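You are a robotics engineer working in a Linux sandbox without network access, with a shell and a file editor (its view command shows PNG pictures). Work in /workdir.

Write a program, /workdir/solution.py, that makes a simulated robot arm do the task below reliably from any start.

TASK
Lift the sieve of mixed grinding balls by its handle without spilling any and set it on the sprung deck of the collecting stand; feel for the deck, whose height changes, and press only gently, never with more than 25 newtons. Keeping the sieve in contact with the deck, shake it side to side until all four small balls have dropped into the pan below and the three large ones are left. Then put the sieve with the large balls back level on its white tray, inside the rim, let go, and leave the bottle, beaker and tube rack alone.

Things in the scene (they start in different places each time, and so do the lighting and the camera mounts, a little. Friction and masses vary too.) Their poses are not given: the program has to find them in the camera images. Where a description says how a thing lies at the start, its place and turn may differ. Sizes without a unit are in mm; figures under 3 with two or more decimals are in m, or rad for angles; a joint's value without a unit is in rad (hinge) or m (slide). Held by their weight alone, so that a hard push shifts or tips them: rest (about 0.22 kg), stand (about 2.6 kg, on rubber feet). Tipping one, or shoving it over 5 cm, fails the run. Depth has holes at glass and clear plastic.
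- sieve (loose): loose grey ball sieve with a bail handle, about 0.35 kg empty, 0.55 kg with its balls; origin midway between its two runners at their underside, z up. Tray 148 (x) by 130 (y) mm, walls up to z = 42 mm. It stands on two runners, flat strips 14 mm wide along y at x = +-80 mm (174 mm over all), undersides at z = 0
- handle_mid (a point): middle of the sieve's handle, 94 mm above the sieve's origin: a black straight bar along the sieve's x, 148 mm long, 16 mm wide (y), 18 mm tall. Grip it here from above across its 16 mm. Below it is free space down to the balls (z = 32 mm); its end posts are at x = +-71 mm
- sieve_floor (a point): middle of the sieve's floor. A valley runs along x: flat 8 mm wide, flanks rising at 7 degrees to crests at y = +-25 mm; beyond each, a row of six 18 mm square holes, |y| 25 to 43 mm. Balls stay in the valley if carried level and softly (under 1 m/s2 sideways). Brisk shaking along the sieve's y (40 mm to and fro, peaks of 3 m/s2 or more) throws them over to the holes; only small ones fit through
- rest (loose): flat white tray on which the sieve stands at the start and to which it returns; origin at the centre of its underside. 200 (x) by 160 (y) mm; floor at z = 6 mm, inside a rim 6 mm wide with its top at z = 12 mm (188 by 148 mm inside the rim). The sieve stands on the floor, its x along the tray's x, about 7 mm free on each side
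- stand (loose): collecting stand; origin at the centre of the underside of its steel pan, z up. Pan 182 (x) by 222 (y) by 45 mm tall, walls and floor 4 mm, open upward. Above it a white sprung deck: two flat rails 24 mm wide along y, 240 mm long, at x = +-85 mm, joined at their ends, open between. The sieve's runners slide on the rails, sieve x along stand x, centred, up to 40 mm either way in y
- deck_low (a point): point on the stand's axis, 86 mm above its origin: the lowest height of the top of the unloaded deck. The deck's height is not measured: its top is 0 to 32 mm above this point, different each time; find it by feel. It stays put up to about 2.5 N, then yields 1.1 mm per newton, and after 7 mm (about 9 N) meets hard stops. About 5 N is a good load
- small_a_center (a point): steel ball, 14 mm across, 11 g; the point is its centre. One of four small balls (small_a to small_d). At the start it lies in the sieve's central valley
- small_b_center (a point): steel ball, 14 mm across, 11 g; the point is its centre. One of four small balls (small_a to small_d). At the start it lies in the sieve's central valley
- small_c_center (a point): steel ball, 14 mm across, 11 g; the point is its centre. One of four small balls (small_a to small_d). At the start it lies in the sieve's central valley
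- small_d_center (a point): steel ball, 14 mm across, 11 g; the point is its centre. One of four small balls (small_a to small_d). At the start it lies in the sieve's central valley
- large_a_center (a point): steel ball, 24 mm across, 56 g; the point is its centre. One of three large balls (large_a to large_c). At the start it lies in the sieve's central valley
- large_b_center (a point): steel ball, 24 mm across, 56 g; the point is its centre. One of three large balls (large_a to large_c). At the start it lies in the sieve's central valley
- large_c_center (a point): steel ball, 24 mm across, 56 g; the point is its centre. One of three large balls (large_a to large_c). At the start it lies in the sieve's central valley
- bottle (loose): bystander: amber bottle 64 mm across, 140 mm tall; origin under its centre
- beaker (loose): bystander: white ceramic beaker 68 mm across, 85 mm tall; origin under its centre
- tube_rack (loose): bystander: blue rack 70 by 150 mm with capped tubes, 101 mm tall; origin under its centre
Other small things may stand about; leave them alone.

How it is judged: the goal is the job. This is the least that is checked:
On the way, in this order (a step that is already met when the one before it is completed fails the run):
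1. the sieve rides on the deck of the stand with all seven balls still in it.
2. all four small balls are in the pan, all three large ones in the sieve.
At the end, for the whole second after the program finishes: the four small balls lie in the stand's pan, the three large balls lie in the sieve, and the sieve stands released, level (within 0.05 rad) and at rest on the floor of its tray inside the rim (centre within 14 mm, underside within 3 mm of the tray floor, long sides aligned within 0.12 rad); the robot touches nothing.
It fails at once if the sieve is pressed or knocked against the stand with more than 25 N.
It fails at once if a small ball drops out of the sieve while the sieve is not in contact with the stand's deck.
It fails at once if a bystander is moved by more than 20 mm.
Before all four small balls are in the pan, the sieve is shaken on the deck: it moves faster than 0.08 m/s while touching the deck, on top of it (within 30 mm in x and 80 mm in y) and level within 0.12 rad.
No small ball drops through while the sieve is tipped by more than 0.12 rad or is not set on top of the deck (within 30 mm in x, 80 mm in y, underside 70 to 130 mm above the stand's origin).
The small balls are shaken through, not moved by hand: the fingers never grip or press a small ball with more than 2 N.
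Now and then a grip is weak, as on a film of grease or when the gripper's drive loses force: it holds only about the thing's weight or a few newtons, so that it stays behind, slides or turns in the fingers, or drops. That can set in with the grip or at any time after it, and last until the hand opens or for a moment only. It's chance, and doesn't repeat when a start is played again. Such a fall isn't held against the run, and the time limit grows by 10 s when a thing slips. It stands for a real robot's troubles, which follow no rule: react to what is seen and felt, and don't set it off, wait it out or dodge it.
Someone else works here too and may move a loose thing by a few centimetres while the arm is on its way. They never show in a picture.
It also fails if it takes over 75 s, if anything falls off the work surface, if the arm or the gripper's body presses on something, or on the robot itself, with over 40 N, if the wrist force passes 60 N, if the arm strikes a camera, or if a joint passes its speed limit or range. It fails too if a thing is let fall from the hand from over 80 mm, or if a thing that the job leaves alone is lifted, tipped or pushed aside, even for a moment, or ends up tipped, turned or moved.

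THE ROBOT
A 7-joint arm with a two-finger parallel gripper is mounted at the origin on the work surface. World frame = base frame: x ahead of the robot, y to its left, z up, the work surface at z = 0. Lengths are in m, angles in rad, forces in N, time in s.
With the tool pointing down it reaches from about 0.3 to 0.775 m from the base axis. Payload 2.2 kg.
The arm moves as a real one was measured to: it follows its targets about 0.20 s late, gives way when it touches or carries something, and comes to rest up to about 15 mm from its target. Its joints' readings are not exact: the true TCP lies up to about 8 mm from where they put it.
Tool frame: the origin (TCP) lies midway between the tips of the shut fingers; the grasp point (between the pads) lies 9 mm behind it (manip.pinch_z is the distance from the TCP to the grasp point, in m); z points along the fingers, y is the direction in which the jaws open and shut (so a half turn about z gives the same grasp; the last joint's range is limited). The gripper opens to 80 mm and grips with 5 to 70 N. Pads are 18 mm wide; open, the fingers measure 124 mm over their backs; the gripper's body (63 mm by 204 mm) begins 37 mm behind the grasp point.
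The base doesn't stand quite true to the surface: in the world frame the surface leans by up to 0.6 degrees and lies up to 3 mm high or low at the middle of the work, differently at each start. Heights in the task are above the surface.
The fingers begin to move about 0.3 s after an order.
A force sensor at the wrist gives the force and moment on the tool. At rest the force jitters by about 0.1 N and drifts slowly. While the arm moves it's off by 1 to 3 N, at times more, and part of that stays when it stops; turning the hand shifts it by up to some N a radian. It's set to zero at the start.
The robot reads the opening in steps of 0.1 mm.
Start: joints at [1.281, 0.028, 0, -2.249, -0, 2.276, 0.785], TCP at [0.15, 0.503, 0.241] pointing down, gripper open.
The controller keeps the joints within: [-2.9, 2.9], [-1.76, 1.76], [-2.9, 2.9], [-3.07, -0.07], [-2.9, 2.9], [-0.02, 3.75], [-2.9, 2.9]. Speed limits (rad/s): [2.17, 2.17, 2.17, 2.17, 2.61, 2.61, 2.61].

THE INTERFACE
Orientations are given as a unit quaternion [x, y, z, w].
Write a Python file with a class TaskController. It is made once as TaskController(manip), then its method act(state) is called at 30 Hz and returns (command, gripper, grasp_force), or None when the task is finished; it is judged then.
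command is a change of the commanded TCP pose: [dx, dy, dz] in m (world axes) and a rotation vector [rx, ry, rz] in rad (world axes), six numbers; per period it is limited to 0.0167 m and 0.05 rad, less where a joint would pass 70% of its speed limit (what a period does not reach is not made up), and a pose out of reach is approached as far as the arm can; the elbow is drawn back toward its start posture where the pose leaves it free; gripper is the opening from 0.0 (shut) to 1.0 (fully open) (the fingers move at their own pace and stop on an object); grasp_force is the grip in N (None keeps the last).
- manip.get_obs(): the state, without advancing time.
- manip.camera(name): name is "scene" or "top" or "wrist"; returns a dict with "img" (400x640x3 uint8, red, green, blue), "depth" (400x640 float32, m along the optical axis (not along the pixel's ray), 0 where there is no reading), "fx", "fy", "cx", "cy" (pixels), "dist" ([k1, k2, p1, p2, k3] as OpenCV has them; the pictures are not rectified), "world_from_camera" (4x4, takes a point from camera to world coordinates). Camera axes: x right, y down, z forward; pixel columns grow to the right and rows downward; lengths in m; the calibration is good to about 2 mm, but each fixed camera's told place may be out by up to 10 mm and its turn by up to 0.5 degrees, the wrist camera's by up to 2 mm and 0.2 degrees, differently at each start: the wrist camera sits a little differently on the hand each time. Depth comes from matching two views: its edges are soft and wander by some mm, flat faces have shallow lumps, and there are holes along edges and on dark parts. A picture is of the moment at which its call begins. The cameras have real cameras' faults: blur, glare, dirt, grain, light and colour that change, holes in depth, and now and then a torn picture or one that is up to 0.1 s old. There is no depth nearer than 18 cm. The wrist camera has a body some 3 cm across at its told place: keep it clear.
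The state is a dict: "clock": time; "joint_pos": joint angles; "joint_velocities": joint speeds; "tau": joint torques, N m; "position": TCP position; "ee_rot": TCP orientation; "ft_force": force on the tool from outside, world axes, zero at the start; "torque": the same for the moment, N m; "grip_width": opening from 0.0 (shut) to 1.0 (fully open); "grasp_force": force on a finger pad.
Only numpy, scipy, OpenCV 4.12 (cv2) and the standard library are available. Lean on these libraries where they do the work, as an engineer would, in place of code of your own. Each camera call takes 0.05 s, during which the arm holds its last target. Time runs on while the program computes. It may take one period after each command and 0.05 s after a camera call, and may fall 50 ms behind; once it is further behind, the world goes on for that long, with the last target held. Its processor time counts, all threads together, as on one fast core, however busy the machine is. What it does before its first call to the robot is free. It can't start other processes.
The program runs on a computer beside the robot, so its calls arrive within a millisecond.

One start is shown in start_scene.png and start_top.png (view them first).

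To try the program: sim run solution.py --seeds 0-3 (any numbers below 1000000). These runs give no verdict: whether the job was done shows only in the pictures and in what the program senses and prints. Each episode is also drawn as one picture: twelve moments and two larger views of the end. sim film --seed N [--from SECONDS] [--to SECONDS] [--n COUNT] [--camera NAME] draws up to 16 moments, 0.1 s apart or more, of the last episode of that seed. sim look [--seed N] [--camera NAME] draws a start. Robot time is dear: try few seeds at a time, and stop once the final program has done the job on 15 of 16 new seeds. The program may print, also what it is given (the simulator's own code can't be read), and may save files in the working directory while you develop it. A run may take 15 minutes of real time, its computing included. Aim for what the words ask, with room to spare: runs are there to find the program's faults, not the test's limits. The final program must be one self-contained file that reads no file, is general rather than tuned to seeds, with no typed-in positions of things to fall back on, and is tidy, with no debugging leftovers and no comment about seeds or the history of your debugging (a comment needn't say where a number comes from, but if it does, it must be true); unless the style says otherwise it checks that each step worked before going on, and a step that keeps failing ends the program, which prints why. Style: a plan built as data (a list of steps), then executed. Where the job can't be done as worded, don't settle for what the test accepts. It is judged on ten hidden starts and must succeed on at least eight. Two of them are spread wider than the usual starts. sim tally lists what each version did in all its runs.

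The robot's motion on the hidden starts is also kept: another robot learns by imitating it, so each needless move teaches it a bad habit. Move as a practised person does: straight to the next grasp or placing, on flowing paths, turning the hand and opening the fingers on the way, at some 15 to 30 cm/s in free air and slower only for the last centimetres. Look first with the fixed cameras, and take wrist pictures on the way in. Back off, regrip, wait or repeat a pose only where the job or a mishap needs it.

View /workdir/start_scene.png

View /workdir/start_top.png

```bash
cd /workdir; ls -la; sim --help; sim run --help; sim look --help; sim film --help; nproc; python3 -c "import matplotlib; print(1)"
```

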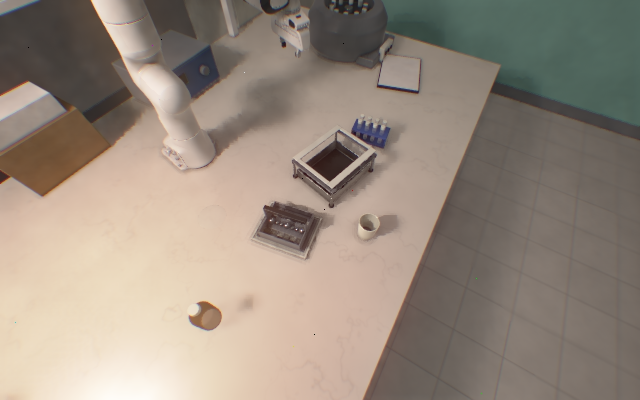

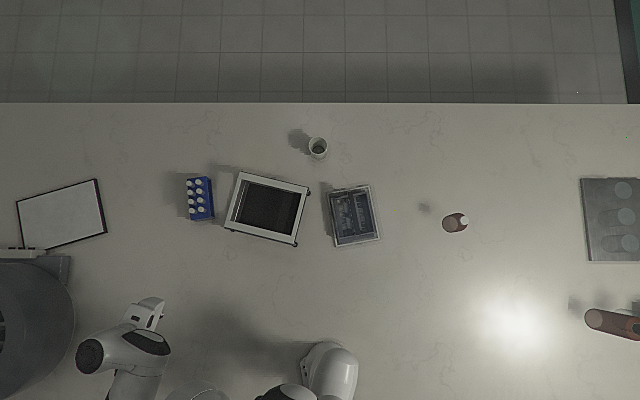

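```text
total 584
drwxr-xr-x  3 agent agent   4096 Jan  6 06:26 .
drwxr-xr-x 23 root  root    4096 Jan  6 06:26 ..
drwxr-xr-x  2 agent agent   4096 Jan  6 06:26 pics
-rw-r--r--  1 agent agent 217935 Jan  1  1970 start_scene.png
-rw-r--r--  1 agent agent 362863 Jan  1  1970 start_top.png
usage: sim [-h] {run,look,film,tally} ...

positional arguments:
  {run,look,film,tally}

options:
  -h, --help            show this help message and exit
usage: sim run [-h] [--seeds SEEDS] [--film] program

positional arguments:
  program

options:
  -h, --help     show this help message and exit
  --seeds SEEDS
  --film
usage: sim look [-h] [--seed SEED] [--camera CAMERA]

options:
  -h, --help       show this help message and exit
  --seed SEED
  --camera CAMERA
usage: sim film [-h] [--seed SEED] [--from START] [--to STOP] [--n N]
                [--camera CAMERA]

options:
  -h, --help       show this help message and exit
  --seed SEED
  --from START
  --to STOP
  --n N
  --camera CAMERA
4
Traceback (most recent call last):
  File "<string>", line 1, in <module>
    import matplotlib; print(1)
    ^^^^^^^^^^^^^^^^^
ModuleNotFoundError: No module named 'matplotlib'
```

```bash
cd /workdir; mkdir -p data; cat > cap.py <<'E'
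import numpy as np, pickle, time, os
class TaskController:
    def __init__(s, manip):
        s.m=manip
        print([a for a in dir(manip) if not a.startswith('_')], manip.pinch_z)
    def act(s, st):
        d={'st':st}
        for n in ['top','scene','wrist']:
            d[n]=s.m.camera(n)
        d['top2']=s.m.camera('top'); d['scene2']=s.m.camera('scene')
        k=len([f for f in os.listdir('/workdir/data') if f.startswith('start')])
        pickle.dump(d,open(f'/workdir/data/start{k}_{int(time.time()*1000)%100000}.pkl','wb'))
        print(st)
        for n in ['top','scene','wrist']: print(n,{k:v for k,v in d[n].items() if k not in('img','depth')})
        return None
E
sim run cap.py --seeds 0; ls data pics
```

```text
seed 0: ran (1.55 s)
  peaks (forces smoothed over 0.04 s; joint_speed as a share of its limit): {'wrist_N': 0.04, 'joint_speed': 0.0}
  printed:
    ['MotionError', 'camera', 'get_obs', 'pinch_z'] 0.0088
    {'clock': 0.0, 'joint_pos': array([ 1.28089856e+00,  2.83236685e-02,  1.02961774e-04, -2.24899572e+00,
           -9.72593771e-08,  2.27618475e+00,  7.85402973e-01]), 'joint_velocities': array([-0.0021034 , -0.00097891, -0.00177861, -0.00062989,  0.00059976,
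            0.00316808,  0.00054114]), 'tau': array([-5.56868541e-02, -2.93646373e+01, -2.37064244e-02,  2.09075383e+01,
            4.75602223e-01,  2.27739911e+00,  2.33363723e-02]), 'position': array([0.14996578, 0.50292216, 0.24069848]), 'ee_rot': array([ 8.01798251e-01,  5.97594547e-01, -4.55722622e-04,  3.37890230e-04]), 'ft_force': array([0., 0., 0.]), 'torque': array([-0.00170309, -0.00110162, -0.00256172]), 'grasp_force': 0.0, 'grip_width': 1.000136645962733}
    top {'fx': 366.18, 'fy': 366.23, 'cx': 321.49, 'cy': 195.12, 'dist': array([-0.03299,  0.0374 ,  0.00034, -0.00014, -0.01302]), 'world_from_camera': array([[-0.01014863, -0.98539584,  0.16997661,  0.35811255],
           [-0.99993862,  0.01075665,  0.0026565 , -0.01199   ],
           [-0.00444609, -0.16993921, -0.98544452,  1.33048935],
           [ 0.        ,  0.        ,  0.        ,  1.        ]])}
    scene {'fx': 275.22222222222223, 'fy': 275.22222222222223, 'cx': 319.5, 'cy': 199.5, 'dist': array([-0.0033,  0.0014,  0.    ,  0.    ,  0.    ]), 'world_from_camera': array([[ 0.87273064,  0.42454413, -0.24104669,  0.78451119],
           [ 0.48819879, -0.75712753,  0.43407355, -0.4058587 ],
           [ 0.00178029, -0.49650799, -0.86803032,  0.90831896],
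           [ 0.        ,  0.        ,  0.        ,  1.        ]])}
    wrist {'fx': 390.76, 'fy': 390.24, 'cx': 317.52, 'cy': 200.43, 'dist': array([-0.05217,  0.05894,  0.00016,  0.00083, -0.01939]), 'world_from_camera': array([[ 9.58359653e-01, -2.64565462e-01, -1.07479724e-01,
             1.95231351e-01],
           [-2.85563251e-01, -8.88724102e-01, -3.58640629e-01,
             5.74344589e-01],
           [-6.35897392e-04,  3.74398969e-01, -9.27267495e-01,
             3.30587248e-01],
           [ 0.00000000e+00,  0.00000000e+00,  0.00000000e+00,
             1.00000000e+00]])}
1 run
data:
start0_9378.pkl

pics:
```

```bash
cd /workdir; sed -i '/print/d' cap.py; rm data/*; sim run cap.py --seeds 0-11; ls -tr data pics; sim tally
```

```text
seed 0: ran (1.55 s)
  peaks (forces smoothed over 0.04 s; joint_speed as a share of its limit): {'wrist_N': 0.04, 'joint_speed': 0.0}
seed 1: ran (1.55 s)
  peaks (forces smoothed over 0.04 s; joint_speed as a share of its limit): {'wrist_N': 0.03, 'joint_speed': 0.0}
seed 2: ran (1.55 s)
  peaks (forces smoothed over 0.04 s; joint_speed as a share of its limit): {'wrist_N': 0.02, 'joint_speed': 0.0}
seed 3: ran (1.55 s)
  peaks (forces smoothed over 0.04 s; joint_speed as a share of its limit): {'wrist_N': 0.03, 'joint_speed': 0.0}
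seed 4: ran (1.55 s)
  peaks (forces smoothed over 0.04 s; joint_speed as a share of its limit): {'wrist_N': 0.03, 'joint_speed': 0.0}
seed 5: ran (1.55 s)
  peaks (forces smoothed over 0.04 s; joint_speed as a share of its limit): {'wrist_N': 0.02, 'joint_speed': 0.0}
seed 6: ran (1.55 s)
  peaks (forces smoothed over 0.04 s; joint_speed as a share of its limit): {'wrist_N': 0.03, 'joint_speed': 0.0}
seed 7: ran (1.55 s)
  peaks (forces smoothed over 0.04 s; joint_speed as a share of its limit): {'wrist_N': 0.03, 'joint_speed': 0.0}
seed 8: ran (1.55 s)
  peaks (forces smoothed over 0.04 s; joint_speed as a share of its limit): {'wrist_N': 0.03, 'joint_speed': 0.0}
seed 9: ran (1.55 s)
  peaks (forces smoothed over 0.04 s; joint_speed as a share of its limit): {'wrist_N': 0.04, 'joint_speed': 0.0}
seed 10: ran (1.55 s)
  peaks (forces smoothed over 0.04 s; joint_speed as a share of its limit): {'wrist_N': 0.03, 'joint_speed': 0.0}
seed 11: ran (1.55 s)
  peaks (forces smoothed over 0.04 s; joint_speed as a share of its limit): {'wrist_N': 0.03, 'joint_speed': 0.0}
12 run
pics:

data:
start0_19270.pkl
start1_25663.pkl
start2_26189.pkl
start3_26857.pkl
start4_31523.pkl
start5_37298.pkl
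start6_38606.pkl
start7_38636.pkl
start8_43103.pkl
start9_48174.pkl
start10_48950.pkl
start11_50280.pkl
version 1, cap.py: 1 runs, on seeds 0; peak wrist force 0 N, highest fall 0 mm, largest shift of a thing to be left alone 0 mm
version 2, cap.py: 12 runs, on seeds 0-11; peak wrist force 0 N, highest fall 0 mm, largest shift of a thing to be left alone 0 mm
The program as it stands hasn't run.
```

```bash
cd /workdir; cat > view.py <<'E'
import pickle,glob,cv2,numpy as np
def load(k): return pickle.load(open(glob.glob(f'data/start{k}_*')[0],'rb'))
if __name__=='__main__':
  for cam in ['top','scene']:
    ims=[load(k)[cam]['img'][:,:,::-1] for k in range(12)]
    cv2.imwrite(f'/tmp/{cam}.png',np.vstack([np.hstack(ims[i*3:i*3+3]) for i in range(4)]))
E
python3 view.py
```

View /tmp/top.png

View /tmp/scene.png

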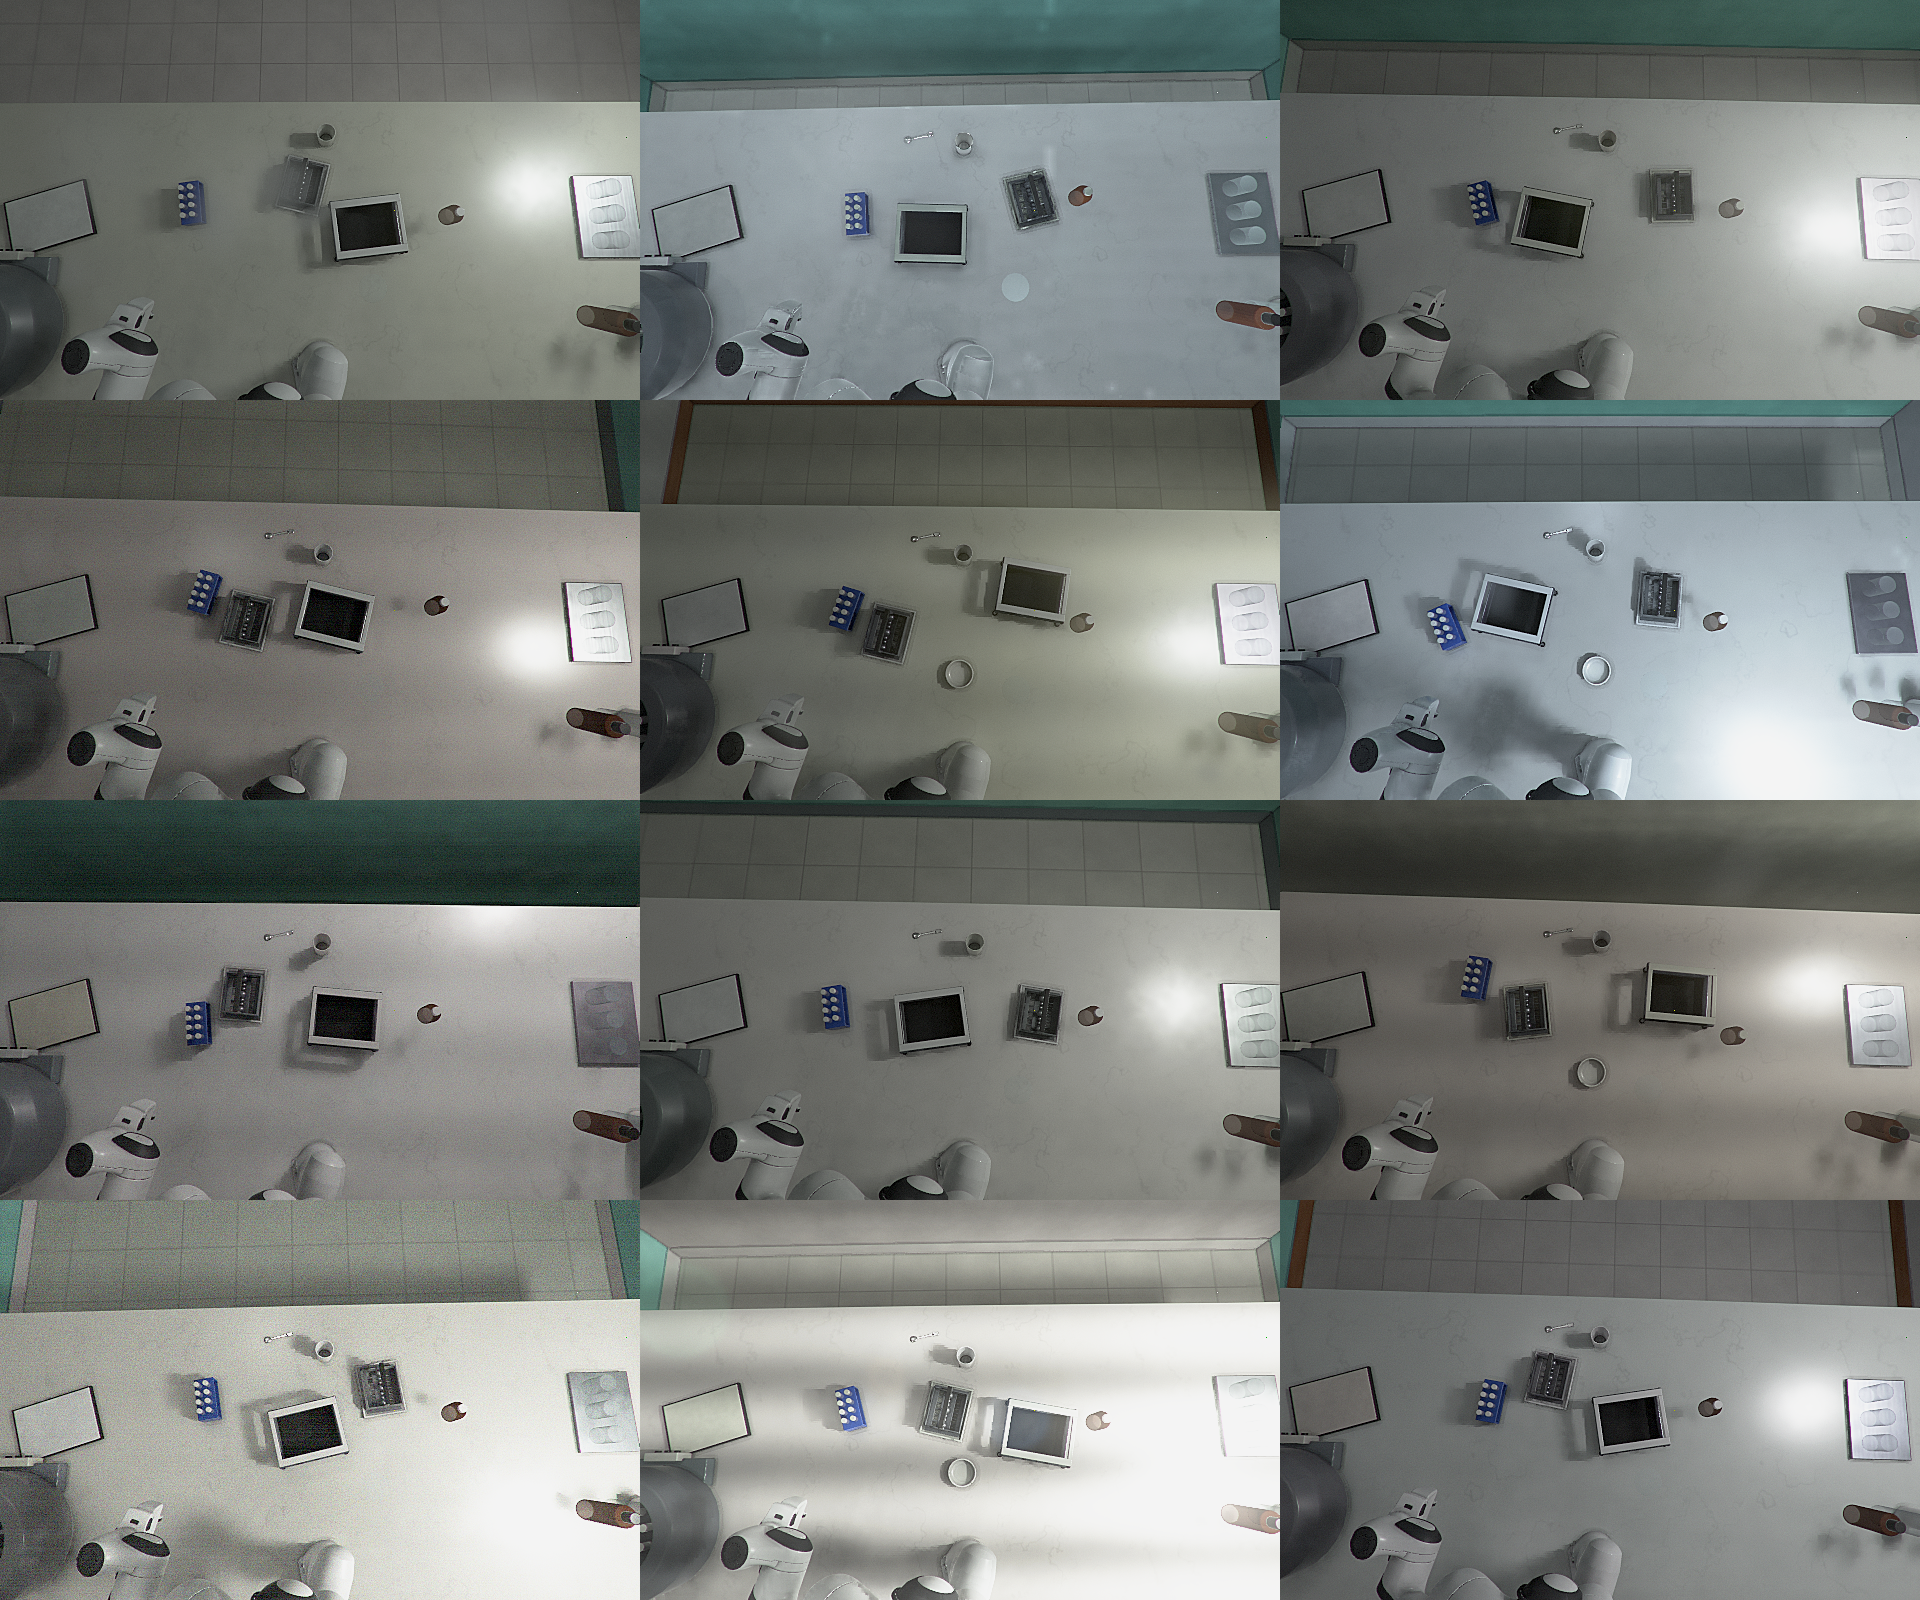

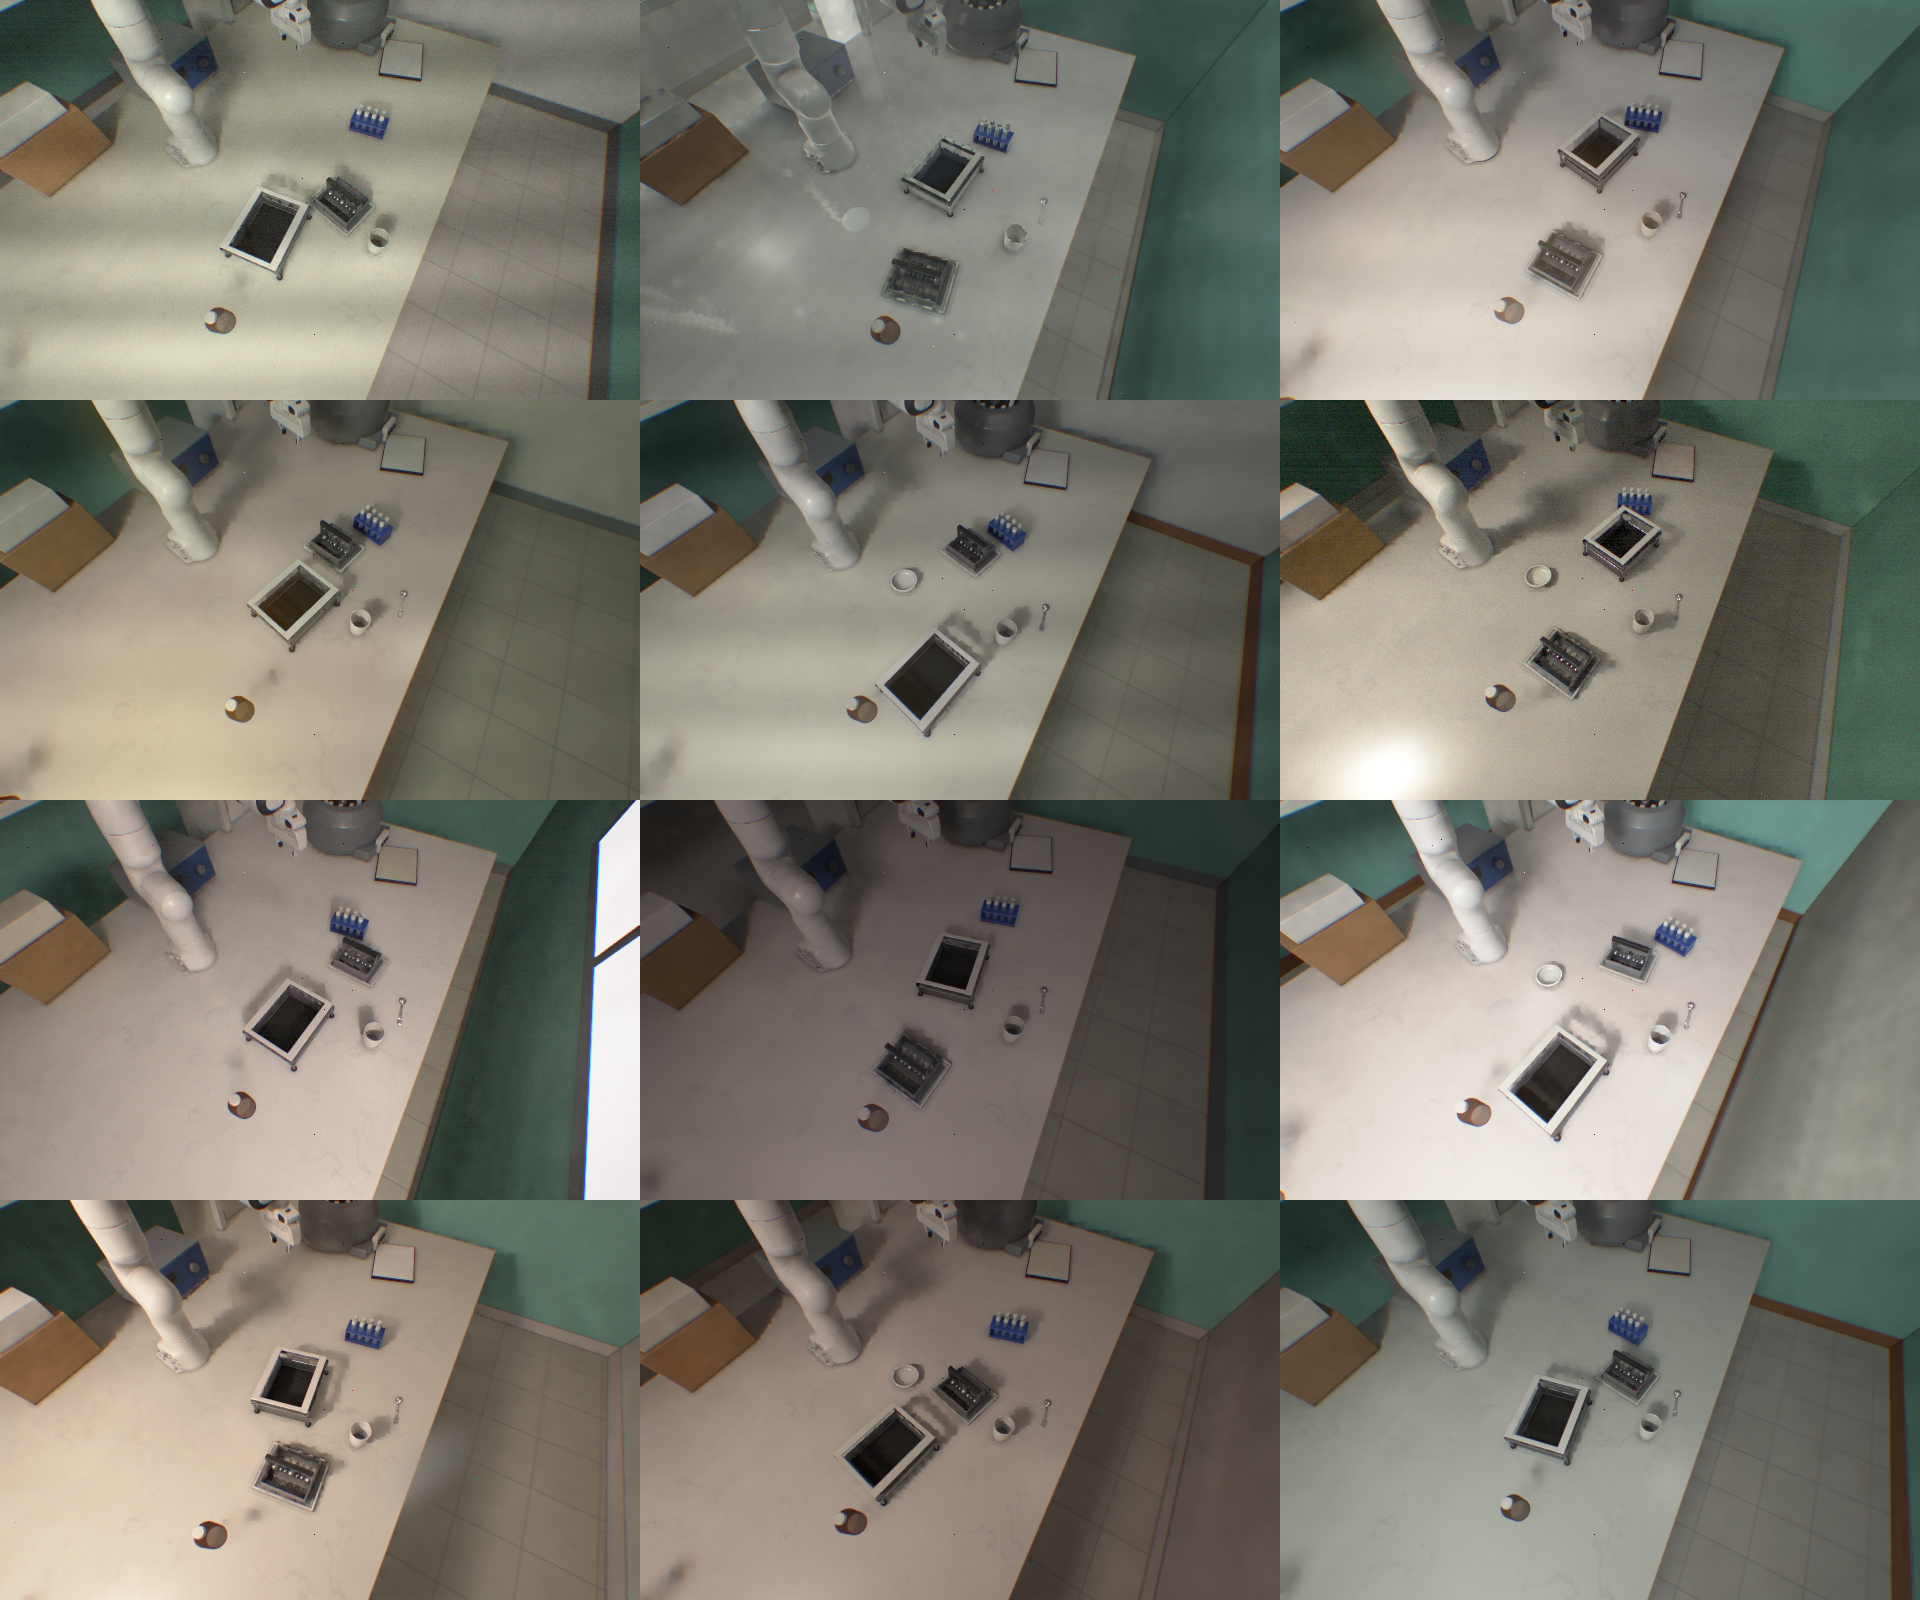

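```bash
cd /workdir; cat > hm.py <<'E'
from view import *
def cloud(c):
    v,u=np.mgrid[:400,:640]
    K=np.array([[c['fx'],0,c['cx']],[0,c['fy'],c['cy']],[0,0,1]])
    r=cv2.undistortPoints(np.stack([u,v],-1).reshape(-1,1,2).astype(np.float32),K,c['dist']).reshape(400,640,2)
    d=c['depth'];P=np.dstack([r*d[...,None],d]);T=c['world_from_camera']
    return P@T[:3,:3].T+T[:3,3], d>0
def hcol(c):
    P,ok=cloud(c)
    im=cv2.applyColorMap(np.clip((P[...,2]+.02)/.17*255,0,255).astype(np.uint8),cv2.COLORMAP_TURBO);im[~ok]=0
    return im
if __name__=='__main__':
  rows=[]
  for k in [0,1,5,10]:
    d=load(k);r=[]
    for cam,(y,x) in [('top',(120,170)),('scene',(120,180))]:
        for im in [d[cam]['img'][:,:,::-1],hcol(d[cam])]:
            r.append(cv2.resize(im[y:y+200,x:x+260],None,fx=2,fy=2,interpolation=cv2.INTER_NEAREST))
    rows.append(np.hstack(r))
  cv2.imwrite('/tmp/a.png',np.vstack(rows))
E
python3 hm.py
```

View /tmp/a.png

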